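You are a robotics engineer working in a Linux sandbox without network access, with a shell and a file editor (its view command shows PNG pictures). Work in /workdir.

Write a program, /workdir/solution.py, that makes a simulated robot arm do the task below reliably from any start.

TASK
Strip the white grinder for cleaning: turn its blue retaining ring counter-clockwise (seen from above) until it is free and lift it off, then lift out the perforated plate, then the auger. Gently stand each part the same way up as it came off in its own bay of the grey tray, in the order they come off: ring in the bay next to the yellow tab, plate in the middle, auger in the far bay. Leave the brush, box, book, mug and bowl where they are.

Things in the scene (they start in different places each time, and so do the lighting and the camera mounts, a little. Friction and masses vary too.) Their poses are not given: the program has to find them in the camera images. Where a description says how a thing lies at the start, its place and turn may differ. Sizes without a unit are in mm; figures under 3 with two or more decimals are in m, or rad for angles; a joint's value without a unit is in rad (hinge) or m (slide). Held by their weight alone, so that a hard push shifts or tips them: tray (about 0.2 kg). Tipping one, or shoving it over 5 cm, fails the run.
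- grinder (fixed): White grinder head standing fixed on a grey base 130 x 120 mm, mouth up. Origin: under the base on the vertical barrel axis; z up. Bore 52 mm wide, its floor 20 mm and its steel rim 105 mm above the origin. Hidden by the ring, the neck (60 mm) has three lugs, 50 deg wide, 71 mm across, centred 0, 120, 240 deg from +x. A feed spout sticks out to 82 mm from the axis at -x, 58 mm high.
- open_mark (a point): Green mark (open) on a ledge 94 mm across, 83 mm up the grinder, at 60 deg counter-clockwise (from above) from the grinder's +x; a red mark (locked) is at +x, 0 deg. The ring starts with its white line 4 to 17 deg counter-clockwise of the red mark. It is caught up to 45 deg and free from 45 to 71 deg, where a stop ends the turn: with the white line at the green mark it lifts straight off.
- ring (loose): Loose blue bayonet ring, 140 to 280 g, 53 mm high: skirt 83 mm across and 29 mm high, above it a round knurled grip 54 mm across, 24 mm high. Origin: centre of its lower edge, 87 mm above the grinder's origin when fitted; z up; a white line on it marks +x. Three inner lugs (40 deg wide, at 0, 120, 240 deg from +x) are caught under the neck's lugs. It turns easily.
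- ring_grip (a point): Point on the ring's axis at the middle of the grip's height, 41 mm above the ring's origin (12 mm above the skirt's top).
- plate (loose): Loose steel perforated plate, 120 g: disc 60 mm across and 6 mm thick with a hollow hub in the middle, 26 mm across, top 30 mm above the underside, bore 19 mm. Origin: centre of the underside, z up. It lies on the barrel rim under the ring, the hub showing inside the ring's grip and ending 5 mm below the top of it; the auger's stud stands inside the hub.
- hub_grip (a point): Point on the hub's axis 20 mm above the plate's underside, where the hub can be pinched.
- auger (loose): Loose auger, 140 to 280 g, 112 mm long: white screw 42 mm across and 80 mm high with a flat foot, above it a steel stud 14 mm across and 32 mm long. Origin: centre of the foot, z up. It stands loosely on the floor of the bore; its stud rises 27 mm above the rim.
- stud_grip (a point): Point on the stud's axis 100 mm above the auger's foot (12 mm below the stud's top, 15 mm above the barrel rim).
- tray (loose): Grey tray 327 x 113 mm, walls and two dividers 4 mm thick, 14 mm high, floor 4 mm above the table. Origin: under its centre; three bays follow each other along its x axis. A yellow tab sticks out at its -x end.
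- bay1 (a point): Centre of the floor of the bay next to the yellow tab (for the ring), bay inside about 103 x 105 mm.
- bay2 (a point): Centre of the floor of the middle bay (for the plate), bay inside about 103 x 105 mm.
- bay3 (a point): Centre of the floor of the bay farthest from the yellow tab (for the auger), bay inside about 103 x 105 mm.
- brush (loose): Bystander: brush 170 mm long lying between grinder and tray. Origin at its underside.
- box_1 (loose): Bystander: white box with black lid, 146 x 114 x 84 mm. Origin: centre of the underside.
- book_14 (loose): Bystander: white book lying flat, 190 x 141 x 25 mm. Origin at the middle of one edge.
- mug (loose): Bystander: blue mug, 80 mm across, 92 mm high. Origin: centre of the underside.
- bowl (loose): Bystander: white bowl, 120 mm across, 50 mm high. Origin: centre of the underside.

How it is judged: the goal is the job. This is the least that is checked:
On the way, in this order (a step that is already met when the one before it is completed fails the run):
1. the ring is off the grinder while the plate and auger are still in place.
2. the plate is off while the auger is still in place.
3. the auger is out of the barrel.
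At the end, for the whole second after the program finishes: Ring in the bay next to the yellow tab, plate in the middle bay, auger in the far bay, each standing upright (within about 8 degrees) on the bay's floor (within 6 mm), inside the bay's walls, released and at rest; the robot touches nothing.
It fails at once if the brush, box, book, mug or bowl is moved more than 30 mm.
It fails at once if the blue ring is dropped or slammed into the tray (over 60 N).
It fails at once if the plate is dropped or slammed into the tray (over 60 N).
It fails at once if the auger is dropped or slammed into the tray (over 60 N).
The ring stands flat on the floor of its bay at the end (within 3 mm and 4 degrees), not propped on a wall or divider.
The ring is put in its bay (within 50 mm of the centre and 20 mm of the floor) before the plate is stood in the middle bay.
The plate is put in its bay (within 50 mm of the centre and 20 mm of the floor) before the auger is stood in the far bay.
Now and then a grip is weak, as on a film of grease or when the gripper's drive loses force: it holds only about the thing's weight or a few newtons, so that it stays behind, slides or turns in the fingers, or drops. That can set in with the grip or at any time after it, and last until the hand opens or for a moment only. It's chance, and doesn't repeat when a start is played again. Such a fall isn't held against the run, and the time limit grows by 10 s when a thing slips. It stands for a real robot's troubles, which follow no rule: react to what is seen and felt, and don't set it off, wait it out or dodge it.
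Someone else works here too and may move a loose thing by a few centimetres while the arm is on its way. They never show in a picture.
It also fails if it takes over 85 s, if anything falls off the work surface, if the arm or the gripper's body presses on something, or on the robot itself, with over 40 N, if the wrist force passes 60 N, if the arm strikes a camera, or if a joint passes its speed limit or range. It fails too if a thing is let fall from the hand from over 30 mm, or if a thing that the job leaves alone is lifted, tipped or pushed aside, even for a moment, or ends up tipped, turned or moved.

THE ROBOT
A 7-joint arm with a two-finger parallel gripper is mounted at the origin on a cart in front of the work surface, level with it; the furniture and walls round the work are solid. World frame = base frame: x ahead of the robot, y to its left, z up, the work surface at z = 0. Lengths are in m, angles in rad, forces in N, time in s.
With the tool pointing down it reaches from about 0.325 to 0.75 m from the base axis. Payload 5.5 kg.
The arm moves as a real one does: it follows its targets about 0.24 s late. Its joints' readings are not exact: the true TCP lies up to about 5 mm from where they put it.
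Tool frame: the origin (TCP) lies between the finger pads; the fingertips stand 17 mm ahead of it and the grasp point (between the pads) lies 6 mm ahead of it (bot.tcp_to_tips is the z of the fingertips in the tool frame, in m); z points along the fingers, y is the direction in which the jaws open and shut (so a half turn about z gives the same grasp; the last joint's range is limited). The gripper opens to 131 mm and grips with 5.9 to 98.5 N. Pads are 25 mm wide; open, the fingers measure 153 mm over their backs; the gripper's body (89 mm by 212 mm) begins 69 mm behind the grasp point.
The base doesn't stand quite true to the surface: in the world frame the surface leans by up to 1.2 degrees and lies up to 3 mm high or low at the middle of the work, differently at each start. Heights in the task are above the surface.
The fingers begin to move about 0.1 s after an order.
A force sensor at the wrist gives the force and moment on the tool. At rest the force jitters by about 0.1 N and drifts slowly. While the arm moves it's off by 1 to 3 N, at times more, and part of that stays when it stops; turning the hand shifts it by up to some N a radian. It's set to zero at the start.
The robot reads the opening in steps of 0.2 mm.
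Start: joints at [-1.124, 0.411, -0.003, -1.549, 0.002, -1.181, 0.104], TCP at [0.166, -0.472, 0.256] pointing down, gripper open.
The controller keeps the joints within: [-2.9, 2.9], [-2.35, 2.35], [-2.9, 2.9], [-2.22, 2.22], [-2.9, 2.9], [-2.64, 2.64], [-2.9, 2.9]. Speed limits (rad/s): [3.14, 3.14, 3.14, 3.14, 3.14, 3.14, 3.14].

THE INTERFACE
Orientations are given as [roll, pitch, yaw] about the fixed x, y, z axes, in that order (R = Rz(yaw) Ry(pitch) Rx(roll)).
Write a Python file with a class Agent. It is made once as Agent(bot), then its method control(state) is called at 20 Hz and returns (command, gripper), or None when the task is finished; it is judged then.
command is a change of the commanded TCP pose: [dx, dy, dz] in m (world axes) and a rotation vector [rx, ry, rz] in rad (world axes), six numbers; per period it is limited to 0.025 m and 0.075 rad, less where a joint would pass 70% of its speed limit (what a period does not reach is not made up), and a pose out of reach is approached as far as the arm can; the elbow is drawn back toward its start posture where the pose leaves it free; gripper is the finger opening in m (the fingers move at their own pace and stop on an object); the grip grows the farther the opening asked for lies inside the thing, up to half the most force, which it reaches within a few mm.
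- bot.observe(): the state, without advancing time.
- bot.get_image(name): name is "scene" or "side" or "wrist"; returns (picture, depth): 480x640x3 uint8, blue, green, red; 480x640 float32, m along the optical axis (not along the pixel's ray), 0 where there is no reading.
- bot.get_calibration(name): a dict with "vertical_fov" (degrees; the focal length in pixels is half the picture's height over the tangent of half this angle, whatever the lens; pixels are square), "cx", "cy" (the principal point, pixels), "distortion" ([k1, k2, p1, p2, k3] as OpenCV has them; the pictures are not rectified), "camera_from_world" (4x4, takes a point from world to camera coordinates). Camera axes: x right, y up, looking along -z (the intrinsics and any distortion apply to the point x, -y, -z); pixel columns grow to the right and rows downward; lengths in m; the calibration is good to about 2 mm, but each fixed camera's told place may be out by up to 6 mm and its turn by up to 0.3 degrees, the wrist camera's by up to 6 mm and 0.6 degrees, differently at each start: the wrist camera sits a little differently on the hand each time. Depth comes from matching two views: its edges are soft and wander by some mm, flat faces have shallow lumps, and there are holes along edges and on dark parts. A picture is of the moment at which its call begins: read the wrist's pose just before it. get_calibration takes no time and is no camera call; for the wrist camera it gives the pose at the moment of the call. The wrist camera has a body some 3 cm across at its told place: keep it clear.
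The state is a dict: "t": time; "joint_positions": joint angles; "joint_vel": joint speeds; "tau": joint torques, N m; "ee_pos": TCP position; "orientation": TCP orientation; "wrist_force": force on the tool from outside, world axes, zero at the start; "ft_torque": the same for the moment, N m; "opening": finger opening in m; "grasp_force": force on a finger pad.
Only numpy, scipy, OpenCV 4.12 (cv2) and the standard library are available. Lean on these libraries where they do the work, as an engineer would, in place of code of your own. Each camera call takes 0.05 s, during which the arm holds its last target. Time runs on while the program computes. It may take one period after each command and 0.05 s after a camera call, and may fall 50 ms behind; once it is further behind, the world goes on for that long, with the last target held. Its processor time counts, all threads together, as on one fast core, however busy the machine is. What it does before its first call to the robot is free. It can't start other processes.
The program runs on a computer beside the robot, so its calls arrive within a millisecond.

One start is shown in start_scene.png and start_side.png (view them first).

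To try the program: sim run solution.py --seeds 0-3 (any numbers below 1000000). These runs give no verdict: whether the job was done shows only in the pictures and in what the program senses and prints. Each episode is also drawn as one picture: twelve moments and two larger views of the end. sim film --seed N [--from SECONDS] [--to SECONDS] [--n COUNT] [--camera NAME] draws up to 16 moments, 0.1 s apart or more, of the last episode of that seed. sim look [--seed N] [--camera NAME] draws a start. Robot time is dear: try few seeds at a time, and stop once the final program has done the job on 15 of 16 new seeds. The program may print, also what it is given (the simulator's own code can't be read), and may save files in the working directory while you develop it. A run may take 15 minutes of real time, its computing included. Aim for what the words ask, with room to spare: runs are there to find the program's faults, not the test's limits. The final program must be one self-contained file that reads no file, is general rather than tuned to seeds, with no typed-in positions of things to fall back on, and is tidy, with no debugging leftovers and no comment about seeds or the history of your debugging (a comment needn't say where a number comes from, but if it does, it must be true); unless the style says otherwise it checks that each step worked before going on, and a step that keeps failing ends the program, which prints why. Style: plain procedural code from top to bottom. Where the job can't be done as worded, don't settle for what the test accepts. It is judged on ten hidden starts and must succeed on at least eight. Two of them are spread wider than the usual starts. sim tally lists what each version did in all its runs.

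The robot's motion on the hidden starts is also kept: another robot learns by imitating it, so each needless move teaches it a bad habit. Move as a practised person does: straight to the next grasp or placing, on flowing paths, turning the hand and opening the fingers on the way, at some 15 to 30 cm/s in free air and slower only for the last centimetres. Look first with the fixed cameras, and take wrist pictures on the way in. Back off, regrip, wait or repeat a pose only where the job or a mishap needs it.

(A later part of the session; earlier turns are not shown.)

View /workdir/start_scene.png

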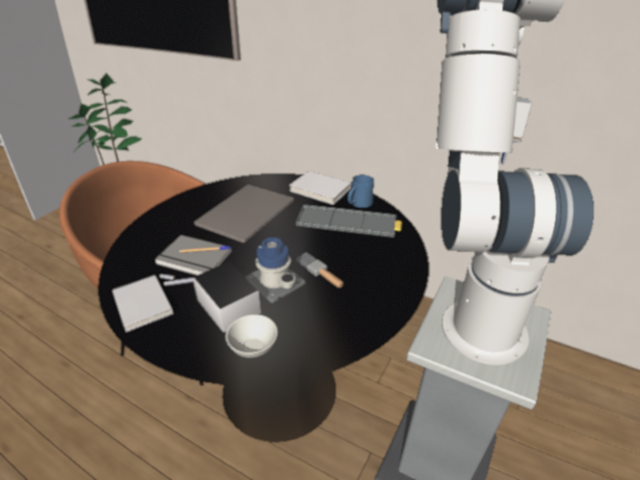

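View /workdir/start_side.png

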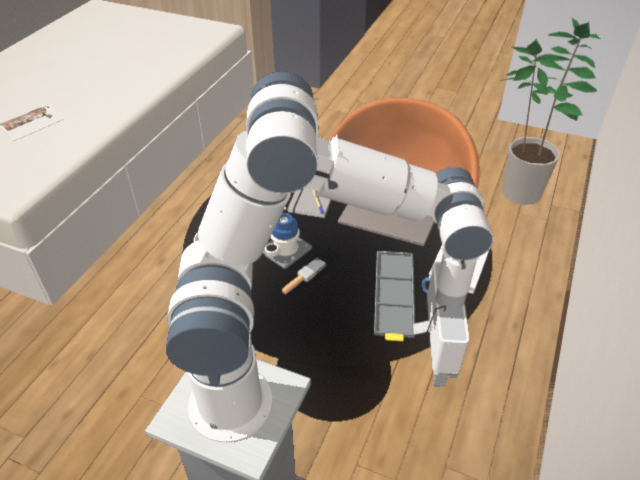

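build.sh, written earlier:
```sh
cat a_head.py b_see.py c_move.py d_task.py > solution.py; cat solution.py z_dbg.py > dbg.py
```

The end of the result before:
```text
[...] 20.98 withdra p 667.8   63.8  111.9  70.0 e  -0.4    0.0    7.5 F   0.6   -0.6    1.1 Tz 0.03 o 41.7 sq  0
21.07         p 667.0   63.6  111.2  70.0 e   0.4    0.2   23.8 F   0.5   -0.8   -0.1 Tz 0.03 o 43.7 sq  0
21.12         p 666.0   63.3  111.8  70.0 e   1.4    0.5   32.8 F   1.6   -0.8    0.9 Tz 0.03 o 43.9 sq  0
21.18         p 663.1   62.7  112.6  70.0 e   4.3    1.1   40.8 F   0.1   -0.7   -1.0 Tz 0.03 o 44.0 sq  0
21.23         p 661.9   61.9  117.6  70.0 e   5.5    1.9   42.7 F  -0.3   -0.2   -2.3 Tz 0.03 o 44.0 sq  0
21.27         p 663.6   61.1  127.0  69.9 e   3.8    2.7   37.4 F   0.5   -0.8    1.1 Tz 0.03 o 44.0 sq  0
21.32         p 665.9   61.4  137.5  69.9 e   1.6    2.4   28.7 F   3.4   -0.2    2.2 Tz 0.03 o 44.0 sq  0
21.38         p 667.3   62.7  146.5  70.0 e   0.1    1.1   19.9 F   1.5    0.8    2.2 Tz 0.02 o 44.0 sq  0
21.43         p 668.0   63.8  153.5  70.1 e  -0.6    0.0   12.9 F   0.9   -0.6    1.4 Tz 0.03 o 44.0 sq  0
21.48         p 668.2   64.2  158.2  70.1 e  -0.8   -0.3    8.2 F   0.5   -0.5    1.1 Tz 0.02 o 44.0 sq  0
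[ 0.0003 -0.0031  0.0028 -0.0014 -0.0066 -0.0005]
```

```bash
cd /workdir; python3 - <<'E'
s=open('a_head.py').read()
s=s.replace("TRAVEL_SPEED, LIFT_SPEED, CLOSE_SPEED, TOUCH_SPEED = 0.25, 0.20, 0.08, 0.04","TRAVEL_SPEED, LIFT_SPEED, CLOSE_SPEED, LANDING_SPEED, TOUCH_SPEED = 0.25, 0.20, 0.08, 0.05, 0.01")
s=s.replace("0.008, 0.030, 0.004","0.008, 0.030, 0.005").replace("= 4.0, 20.0, 1.5","= 3.0, 20.0, 1.5")
open('a_head.py','w').write(s)
s=open('d_task.py').read()
a=s.index("def unlock_ring"); b=s.index("def lift(")
s=s[:a]+'''def ring_is_open(world):
    return world.line is not None and abs(wrap(world.mark - world.line)) < np.radians(8)


def unlock_ring(robot, world):
    """Turn the gripped ring until its line is seen at the open mark, regripping if it slips."""
    for _ in range(TRIES):
        if world.line is None or not world.mark_seen:
            return "its white line or the open mark does not show"
        goal = planned(robot)[5] + wrap(world.mark - world.line)
        free_torque = robot.torque[2]
        deadline = move(robot, 0.8 * TRAVEL_SPEED, yaw=goal) + 0.6
        while abs(goal - robot.pose[5]) > 0.06 and robot.time < deadline:
            yield from comply(robot, robot.free_force)
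            if abs(robot.torque[2] - free_torque) > STOP_TORQUE:
                halt(robot)
                robot.origin[5] = goal = robot.pose[5]
        look_at_ring(robot, world, take_picture(robot, "wrist"))
        if ring_is_open(world):
            return None

        print("ring: it did not follow the turn, regripping")
        yield from open_from(robot, RING)
        line = world.mark - 0.8 if world.line is None else world.line
        deadline = move(robot, TRAVEL_SPEED, xy=world.grinder.xy, yaw=yaw_for_ring(world, line),
                        z=grasp_height(RING, seated_top(world, RING)) + 0.002) + 0.2
        while robot.time < deadline:
            yield from step(robot)
        look_at_ring(robot, world, take_picture(robot, "wrist"))
        if not (yield from close_on(robot, RING)):
            return "it is not between the fingers"
    return "it does not turn"


'''+s[b:]
s=s.replace('''def is_seated(world, part, top):
    """Whether a part with its top there is still in or on the grinder."""
    return np.linalg.norm(top[:2] - world.grinder.xy) < 0.02
''','''def seated_top(world, part):
    return np.r_[world.grinder.xy, world.grinder.z + part.seat + part.height]


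def is_seated(world, part, top):
    """Whether a part with its top there sits in its place on the grinder."""
    offset = top - seated_top(world, part)
    return np.hypot(*offset[:2]) < 0.015 and abs(offset[2]) < 0.005
''')
s=s.replace('''                    world.grinder.xy, world.grinder.z = found[:2], found[2] - RING.seat - RING.height
''','''                    if not world.touched:
                        world.grinder.xy, world.grinder.z = found[:2], found[2] - RING.seat - RING.height
''')
s=s.replace('''        free_force = robot.force
        yield from step(robot)
''','''        yield from step(robot)
''')
s=s.replace('''            height = -0.003
            landing = move(robot, TOUCH_SPEED, z=bay[2] + hang + height)
''','''            slowed = move(robot, LANDING_SPEED, z=bay[2] + hang + 0.005)
            height = -0.005
            landing = move(robot, TOUCH_SPEED, z=bay[2] + hang + height, at=slowed - 0.15)
''')
s=s.replace('''            halt(robot, where_it_is=True)
            return True
''','''            halt(robot, where_it_is=True)
            robot.origin[2] += 0.002
            return True
''')
a=s.index("    for part in (RING, PLATE"); b=s.index("    while abs(robot.pose[2] - planned")
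s=s[:a]+'''    for part in (RING, PLATE, AUGER):
        top = seated_top(world, part)
        for _ in range(TRIES):
            trouble = yield from transfer(robot, world, part, top)
            if trouble is None:
                break
            print(f"{part.name}: {trouble}", robot.time)
            top = yield from find_again(robot, world, part)
        else:
            raise GiveUp(f"the {part.name} failed {TRIES} times: {trouble}")
'''+s[b:]
s=s.replace("line=None)","line=None, touched=False)")
s=s.replace("def strip_grinder",'''def transfer(robot, world, part, top):
    """Take one part from where it stands to its bay. Returns what went wrong, or None."""
    yaw = wrist_yaw(planned(robot)[5], top)
    if part is RING and is_seated(world, part, top):
        yaw = yaw_for_ring(world, world.mark - 0.75 if world.line is None else world.line)
    top = yield from reach_for(robot, world, part, top, yaw)
    if top is None:
        return "it is not where it was expected"
    world.touched = True
    if not (yield from close_on(robot, part)):
        return "it is not between the fingers"
    if part is RING and is_seated(world, part, top) and not ring_is_open(world):
        trouble = yield from unlock_ring(robot, world)
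        if trouble:
            return trouble
    hang = robot.pose[2] - top[2] + part.height
    if not (yield from lift(robot, part, top, world.grinder.z + part.clear)):
        return "it did not come up with the hand"
    if not (yield from carry_to_bay(robot, world, part, hang)):
        return "it slipped out on the way"
    yield from open_from(robot, part)
    if not (yield from withdraw(robot, world, part, part is AUGER)):
        return "it does not stand flat in its bay"
    return None


def find_again(robot, world, part):
    robot.grip = 0.1
    end = move(robot, LIFT_SPEED, z=0.21)
    while robot.time < end + 0.4:
        yield from step(robot)
    view = take_picture(robot, "wrist")
    take_picture(robot, "scene"); take_picture(robot, "side")
    top = find_top(view, part, seated_top(world, part), 0.02)
    if top is None:
        raise GiveUp("lost")
    return top


def strip_grinder''')
open('d_task.py','w').write(s)
E
cat > summ.py <<'E'
import pickle,sys,numpy as np,itertools
for n in sys.argv[1:]:
    L=pickle.load(open(f'data/{n}.pkl','rb')); o=[]
    for w,g in itertools.groupby(L['steps'],key=lambda s:s['who'][0] if s['who'] else ''):
        g=list(g); o.append(f"{w[:4]}@{g[0]['t']:.1f}:{max(np.linalg.norm(s['F']) for s in g):.0f}")
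    print(n,' '.join(o))
    print('   angles',[[None if x is None else round(float(np.degrees(x))) for x in e[3]] for e in L['ev'] if e[2]=='find_ring_angles'])
    print('   tray',' '.join('None' if e[3] is None else '%.0f,%.0f,%.0f(%.2f)'%(*(e[3].xy*1000),np.degrees(e[3].yaw),e[3].score) for e in L['ev'] if e[2]=='find_tray'))
    print('   hand',[None if e[3] is None else round(float(e[3])*1000,1) for e in L['ev'] if e[2]=='find_top_in_hand'])
    print('   tops',' '.join('None' if e[3] is None else '%.0f,%.0f,%.1f'%tuple(e[3]*1000) for e in L['ev'] if e[2]=='find_top'))
E
cat > go.sh <<'E'
sh build.sh; sim run ${2:-dbg.py} --seeds $1 | tee last.txt | grep -v drawn; python3 summ.py $(grep -o 'r_[-0-9_]*' last.txt); grep drawn last.txt
E
sh go.sh 0-3
```

```text
seed 0: ran (28.04 s, 0.14 s of it while the program computed)
  peaks (forces smoothed over 0.04 s; joint_speed as a share of its limit): {'wrist_N': 28.07, 'joint_speed': 0.35}
  printed:
    log r_508_170 t 26.74
seed 1: ran (25.47 s, 0.17 s of it while the program computed)
  peaks (forces smoothed over 0.04 s; joint_speed as a share of its limit): {'wrist_N': 22.46, 'joint_speed': 0.27}
  printed:
    log r_548_-119 t 24.18
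seed 2: ran (25.38 s, 0.18 s of it while the program computed)
  peaks (forces smoothed over 0.04 s; joint_speed as a share of its limit): {'wrist_N': 24.74, 'joint_speed': 0.3}; upsets: ['tray was moved 19 mm at 8.0 s']
  printed:
    log r_551_170 t 24.08
seed 3: ran (25.49 s, 0.24 s of it while the program computed)
  peaks (forces smoothed over 0.04 s; joint_speed as a share of its limit): {'wrist_N': 26.34, 'joint_speed': 0.28}; upsets: ['tray was moved 25 mm at 6.0 s']
  printed:
    log r_443_-186 t 24.12
4 run
r_508_170 reac@0.3:3 clos@4.3:1 unlo@4.6:29 lift@6.0:3 carr@6.5:7 open@10.1:22 with@10.3:2 reac@10.5:3 clos@13.5:5 lift@13.8:9 carr@14.2:7 open@18.0:13 with@18.2:2 reac@18.4:4 clos@21.4:4 lift@21.8:7 carr@22.4:7 open@26.0:15 with@26.1:2 @26.3:3
   angles [[-30, 14], [-32, 13], [-34, 12], [-35, 12], [-36, 11], [12, 11]]
   tray 517,-249,10(0.41) 526,-243,10(0.34) 526,-243,10(0.42) 524,-244,11(0.53) 522,-246,11(0.50) 522,-244,10(0.41) None 524,-246,11(0.37) 522,-246,11(0.51) 522,-246,11(0.52) 524,-246,11(0.48) 524,-246,12(0.27) 523,-248,12(0.42) 521,-248,12(0.51) 523,-248,12(0.44) 523,-248,12(0.41)
   hand [-3.3, -3.4, -3.3, -3.3, -3.3, -0.7, -0.8, -0.8, -0.8, -0.7, -5.3, -5.4, -5.3, -5.2, -5.3]
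   tops 510,171,146.2 511,171,145.8 512,172,145.1 513,172,144.9 514,172,144.9 414,-263,63.1 511,172,139.5 511,173,139.7 523,-247,40.7 511,172,136.8 512,173,136.8 626,-229,123.3
r_548_-119 reac@0.4:3 clos@3.5:2 unlo@3.9:25 lift@5.1:6 carr@5.5:9 open@8.9:24 with@9.0:1 reac@9.2:3 clos@12.1:3 lift@12.4:7 carr@12.8:7 open@16.2:18 with@16.3:1 reac@16.5:3 clos@19.3:4 lift@19.6:9 carr@20.3:4 open@23.4:11 with@23.6:1 @23.8:3
   angles [[None, None], [71, None], [72, 107], [73, 109], [72, 109], [104, 109]]
   tray 491,220,-5(0.47) 489,220,-3(0.43) 491,220,-3(0.54) 493,220,-3(0.50) 493,220,-3(0.50) 491,220,-4(0.42) 487,218,-3(0.31) 489,220,-3(0.55) 491,218,-3(0.50) 491,218,-3(0.47) 491,220,-3(0.43) 487,218,-3(0.36) 487,218,-3(0.58) 489,216,-3(0.50) 489,216,-3(0.42) 489,216,-3(0.40)
   hand [-3.1, -3.2, -3.2, -3.2, -3.2, 1.4, 1.4, 1.1, 1.4, 1.3, -4.9, -5.1, -5.0, -5.0, -5.0]
   tops 552,-112,148.3 554,-112,148.7 555,-112,148.8 557,-111,149.0 557,-111,149.0 382,227,64.4 556,-110,144.2 556,-111,143.9 491,220,41.5 556,-110,141.3 556,-110,141.2 556,-110,141.0 596,210,124.0
r_551_170 reac@0.4:3 clos@4.4:1 unlo@4.8:26 lift@6.0:4 carr@6.5:11 open@9.5:29 with@9.6:2 reac@9.8:2 clos@12.2:1 lift@12.6:4 carr@12.9:4 open@16.2:11 with@16.3:0 reac@16.5:3 clos@19.2:1 lift@19.6:7 carr@20.2:4 open@23.3:10 with@23.5:1 @23.7:2
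   angles [[-17, 22], [-19, 20], [-20, 20], [-23, 18], [17, 19]]
   tray 537,-79,-21(0.42) 550,-90,-21(0.26) 552,-91,-21(0.31) 547,-87,-21(0.47) 563,-95,-21(0.47) 558,-96,-22(0.40) 555,-94,-22(0.36) None 562,-97,-20(0.37) 560,-96,-20(0.48) 558,-96,-20(0.46) 558,-96,-20(0.40) 560,-96,-20(0.32) 558,-96,-20(0.42) 556,-95,-20(0.50) 558,-96,-20(0.42) 558,-96,-19(0.38)
   hand [-4.5, -4.6, -4.5, -4.6, -4.6, -4.5, -0.7, -1.4, -1.1, -1.2, -1.3, -5.4, -5.4, -5.4, -5.4, -5.4]
   tops 561,170,147.7 562,171,148.2 563,172,148.6 564,173,149.0 462,-56,67.0 563,174,143.8 563,174,143.9 558,-96,44.4 563,174,140.9 563,175,141.0 659,-133,127.1
r_443_-186 reac@0.4:3 clos@3.0:2 unlo@3.4:24 lift@4.8:6 carr@5.2:9 open@8.6:31 with@8.7:1 reac@8.9:2 clos@11.7:4 lift@12.1:7 carr@12.4:6 open@16.0:22 with@16.1:2 reac@16.3:3 clos@19.1:4 lift@19.5:7 carr@20.1:4 open@23.4:6 with@23.5:1 @23.7:3
   angles [[None, None], [25, None], [24, 70], [24, 71], [23, 71], [70, 71]]
   tray 506,142,-16(0.50) 491,161,-15(0.40) 491,163,-15(0.69) 493,162,-15(0.57) 494,164,-15(0.52) 494,164,-15(0.42) 491,161,-14(0.36) 491,161,-15(0.65) 493,162,-15(0.60) 493,162,-15(0.58) 493,162,-15(0.44) 490,159,-15(0.40) 491,161,-15(0.62) 493,160,-15(0.57) 493,160,-14(0.48) 493,160,-14(0.44)
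   hand [-3.1, -3.1, -3.1, -3.0, -3.1, -0.6, -0.4, -0.4, -0.7, -0.4, -4.6, -4.6, -4.5, -4.6, -4.6]
   tops 441,-184,139.3 442,-184,139.1 444,-183,139.1 445,-183,139.1 445,-183,139.1 389,194,57.2 445,-182,134.2 444,-182,134.1 493,162,34.2 445,-182,131.6 444,-182,131.3 597,133,116.5
seed 0 drawn, picture: /workdir/pics/film_15_0.png
seed 1 drawn, picture: /workdir/pics/film_15_1.png
seed 2 drawn, picture: /workdir/pics/film_15_2.png
seed 3 drawn, picture: /workdir/pics/film_15_3.png
```

```bash
cd /workdir; cat > ld.py <<'E'
from t1 import *
def load(n):
    L=pickle.load(open(f'data/{n}.pkl','rb')); P=[]
    for i in range((L['n']+24)//25): P+=pickle.load(open(f'data/{n}.p{i}','rb'))
    r=mk(); r.level,r.table_height,r.mount_error=L['r']
    return L,P,r
E
cat > t3.py <<'E'
from ld import *
rows=[]
for n in ('r_548_-119','r_508_170'):
    L,P,r=load(n); row=[]
    ev=[e for e in L['ev'] if e[2]=='find_top' and e[3] is not None]
    for k in (0,2,4,7,10):
        _,i,_,top=ev[k]; w=pic(r,*P[i]); part=RING if k<5 else PLATE if k<9 else AUGER
        x,y=grid(.04,.04,.00025)
        c,p=sample(w,top[0]+x,top[1]-y,top[2]); c=c.copy()
        h=cv2.applyColorMap((np.clip(np.nan_to_num((p[...,2]-top[2]+.012)/.016),0,1)*255).astype(np.uint8),cv2.COLORMAP_TURBO)
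        for im in (c,h):
            for rad in (part.width/2,part.bore/2): cv2.circle(im,(160,160),int(rad/.00025),(0,0,255) if im is c else (255,255,255),1)
        row.append(np.vstack([c,h]))
    rows.append(np.hstack(row))
cv2.imwrite('m.png',np.vstack(rows))
E
python3 t3.py; python3 show.py r_551_170 7.2 9.9
```

View /workdir/m.png

View /workdir/pics/film_15_2.png

```text
 7.28 carry_t p 507.9   79.4  217.7  59.1 e -30.9  -52.3   -0.2 F  -0.7   -1.0   -0.9 Tz 0.00 o 53.0 sq 49
 7.33 carry_t p 502.3   69.5  217.9  59.8 e -30.2  -54.5    0.7 F  -1.1   -0.5   -2.4 Tz-0.00 o 53.0 sq 49
 7.38 carry_t p 497.0   60.6  217.9  60.9 e -28.0  -59.3    3.1 F  -0.4    1.8   -2.5 Tz 0.00 o 53.0 sq 49
 7.43 carry_t p 490.8   49.8  218.1  62.0 e -24.4  -62.5    5.6 F  -0.6    0.2   -2.1 Tz-0.00 o 53.0 sq 49
 7.48 carry_t p 484.9   37.1  218.8  62.9 e -21.9  -62.7    6.7 F  -0.2   -0.3   -2.6 Tz-0.00 o 53.0 sq 49
 7.48    #9 find_tray (array([ 0.5517, -0.0909]), -20.8, 0.31, 0.0105)
 7.48    #9 find_top_in_hand -0.004572716756024374
 7.58 carry_t p 475.9   10.7  222.0  64.7 e -21.6  -53.9    0.4 F   0.2   -1.2   -0.8 Tz 0.00 o 53.0 sq 49
 7.63 carry_t p 472.5   -1.4  223.5  65.4 e -20.7  -46.9   -6.1 F   0.1   -1.9   -1.5 Tz-0.01 o 53.0 sq 49
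 7.68 carry_t p 469.3  -11.5  224.1  66.3 e -18.6  -39.7  -13.8 F   0.5   -0.4   -1.0 Tz 0.00 o 53.0 sq 49
 7.73 carry_t p 465.4  -21.8  223.3  67.0 e -14.7  -30.6  -22.0 F  -0.8   -0.7   -2.0 Tz 0.01 o 53.0 sq 49
 7.78 carry_t p 461.7  -31.1  221.0  67.6 e -10.8  -21.5  -29.4 F  -2.1   -1.5   -2.1 Tz 0.00 o 53.0 sq 49
 7.78    #10 find_tray (array([ 0.5468, -0.0869]), -20.8, 0.47, 0.0103)
 7.78    #10 find_top_in_hand -0.004524982787194962
 7.88 carry_t p 457.8  -42.7  213.9  68.4 e  -7.0   -9.8  -42.4 F  -1.1   -2.1   -0.4 Tz-0.00 o 53.0 sq 49
 7.93 carry_t p 457.0  -45.6  208.5  68.7 e  -6.9   -6.2  -47.0 F  -1.3   -0.8   -1.5 Tz 0.01 o 53.0 sq 49
 7.98 carry_t p 456.8  -47.6  201.6  68.9 e  -8.2   -3.0  -50.1 F  -1.1   -0.3    0.1 Tz-0.01 o 53.0 sq 49
 8.03 carry_t p 456.8  -48.8  192.5  69.1 e  -9.8   -0.6  -51.1 F   0.1    1.1   -1.1 Tz 0.01 o 53.0 sq 49
 8.08 carry_t p 455.6  -50.5  182.1  69.0 e  -9.3    1.7  -50.8 F  -0.5   -0.3   -1.5 Tz-0.01 o 53.0 sq 49
 8.08    #11 find_tray (array([ 0.5629, -0.0951]), -20.8, 0.47, 0.0106)
 8.08    #11 find_top_in_hand -0.004585073287103142
 8.18 carry_t p 453.1  -50.6  161.6  69.1 e  -6.7    1.8  -50.1 F   0.1   -0.7   -2.0 Tz 0.00 o 53.0 sq 49
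 8.23 carry_t p 451.8  -50.1  152.5  69.1 e  -3.1    0.1  -49.8 F  -1.3    0.2   -2.5 Tz-0.00 o 53.0 sq 49
 8.28 carry_t p 452.2  -49.8  143.8  69.2 e   0.9   -2.4  -48.2 F  -1.3   -0.1   -1.0 Tz 0.00 o 53.0 sq 49
 8.33 carry_t p 452.9  -49.5  133.9  69.2 e   5.0   -5.2  -43.2 F   0.1    0.7   -1.7 Tz 0.00 o 53.0 sq 49
 8.38 carry_t p 453.3  -49.7  123.9  69.2 e   7.9   -6.6  -35.9 F  -0.7    0.5   -2.9 Tz 0.01 o 53.0 sq 49
 8.38    #12 find_tray (array([ 0.5584, -0.0956]), -21.6, 0.4, 0.0108)
 8.38    #12 find_top_in_hand -0.00456193171424709
 8.48 carry_t p 455.5  -51.3  106.7  69.2 e   6.6   -5.6  -20.2 F   1.7   -1.1   -3.0 Tz 0.00 o 53.0 sq 49
 8.53 carry_t p 455.2  -51.5   99.9  69.2 e   6.2   -5.2  -14.4 F  -0.7    0.6   -3.6 Tz-0.00 o 53.0 sq 49
 8.58 carry_t p 457.2  -51.9   95.3  69.3 e   3.1   -4.5  -11.8 F   0.2   -0.4   -3.7 Tz-0.01 o 53.0 sq 49
 8.63 carry_t p 459.2  -52.6   91.8  69.3 e  -0.1   -3.5  -10.7 F   0.8   -0.1   -2.9 Tz 0.00 o 53.0 sq 49
 8.68 carry_t p 460.0  -53.7   88.9  69.2 e  -1.6   -2.2  -10.3 F   0.5    0.6   -2.5 Tz 0.00 o 53.0 sq 49
 8.73 carry_t p 459.9  -55.3   86.3  69.0 e  -1.6   -0.6  -10.2 F   0.7   -0.1   -3.3 Tz-0.00 o 53.0 sq 49
 8.73    #13 find_tray (array([ 0.5547, -0.0941]), -21.6, 0.36, 0.0107)
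 8.73    #13 find_top_in_hand -0.004525227098002007
 8.83 carry_t p 460.3  -58.3   81.6  68.7 e  -2.1    2.4  -10.5 F  -0.2   -1.2   -1.8 Tz 0.00 o 53.0 sq 49
 8.88 carry_t p 460.3  -58.1   79.3  68.5 e  -2.7    2.5  -10.5 F  -0.7    0.0   -2.4 Tz 0.01 o 53.0 sq 49
 8.93 carry_t p 460.7  -57.6   77.0  68.5 e  -4.3    2.5   -9.9 F  -0.0    0.3   -2.1 Tz 0.00 o 53.0 sq 49
 8.98 carry_t p 460.6  -57.2   74.3  68.4 e  -5.3    2.4   -7.9 F   0.4   -0.2   -1.8 Tz-0.00 o 53.0 sq 49
 9.03 carry_t p 459.2  -56.7   71.2  68.4 e  -4.5    2.2   -5.4 F  -0.4    0.1   -2.7 Tz 0.00 o 53.0 sq 49
 9.08 carry_t p 457.5  -56.2   68.6  68.4 e  -2.9    1.7   -3.3 F  -0.2   -0.2   -2.8 Tz 0.00 o 53.0 sq 49
 9.13 carry_t p 456.1  -55.7   66.7  68.4 e  -1.5    1.3   -1.9 F  -0.4   -0.5   -3.1 Tz 0.00 o 53.0 sq 49
 9.18 carry_t p 455.2  -55.3   65.3  68.4 e  -0.6    0.9   -1.0 F  -0.1   -0.0   -2.8 Tz-0.01 o 53.0 sq 49
 9.23 carry_t p 454.7  -55.0   64.4  68.4 e  -0.1    0.6   -0.6 F  -0.1    0.2   -2.6 Tz 0.00 o 53.0 sq 49
 9.28 carry_t p 454.4  -54.8   63.6  68.4 e   0.1    0.4   -0.3 F  -0.1   -0.2   -2.4 Tz 0.01 o 53.0 sq 49
 9.33 carry_t p 454.2  -54.7   62.9  68.4 e   0.3    0.3   -0.1 F  -0.0   -0.0   -2.3 Tz-0.00 o 53.0 sq 49
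 9.38 carry_t p 454.0  -54.6   62.3  68.4 e   0.5    0.2    0.0 F  -0.4    0.7    0.7 Tz 0.01 o 53.0 sq 49
 9.43 carry_t p 454.1  -54.5   61.9  68.4 e   0.5    0.1   -0.1 F  -1.2    3.1   10.1 Tz 0.01 o 53.0 sq 49
 9.48 open_fr p 454.1  -54.4   61.8  68.4 e   0.0   -0.1    2.1 F  -3.0    4.6   20.4 Tz-0.02 o 53.0 sq 49
 9.53 open_fr p 454.0  -54.4   61.7  68.4 e   0.1   -0.1    2.2 F  -3.5    5.7   27.9 Tz-0.04 o 53.0 sq 49
 9.58 open_fr p 452.7  -54.4   60.5  68.4 e   1.4   -0.1    3.4 F  -0.6    0.0   -0.8 Tz 0.01 o 58.1 sq  0
 9.63 withdra p 452.4  -54.7   60.7  68.4 e   1.7    0.2    3.4 F   1.8   -1.7   -0.2 Tz 0.00 o 67.5 sq  0
 9.68 withdra p 452.6  -54.6   60.6  68.4 e   1.5    0.1    4.7 F   1.7   -0.2    0.7 Tz 0.01 o 77.5 sq  0
 9.73 withdra p 451.6  -54.5   60.7  68.4 e   2.5    0.0    7.4 F  -0.9   -0.5    0.6 Tz 0.00 o 81.8 sq  0
 9.73    #14 find_top [ 0.4621 -0.0559  0.067 ]
 9.83 reach_f p 451.2  -54.6   60.9  68.4 e   2.9    0.1   19.4 F  -0.2   -0.1    0.1 Tz 0.00 o 83.6 sq  0
 9.88 reach_f p 450.4  -54.6   61.1  68.4 e   3.7    0.1   28.0 F   0.2    0.0   -0.5 Tz-0.01 o 84.0 sq  0
[-0.0011 -0.0005  0.0008 -0.0021 -0.001  -0.0017]
```

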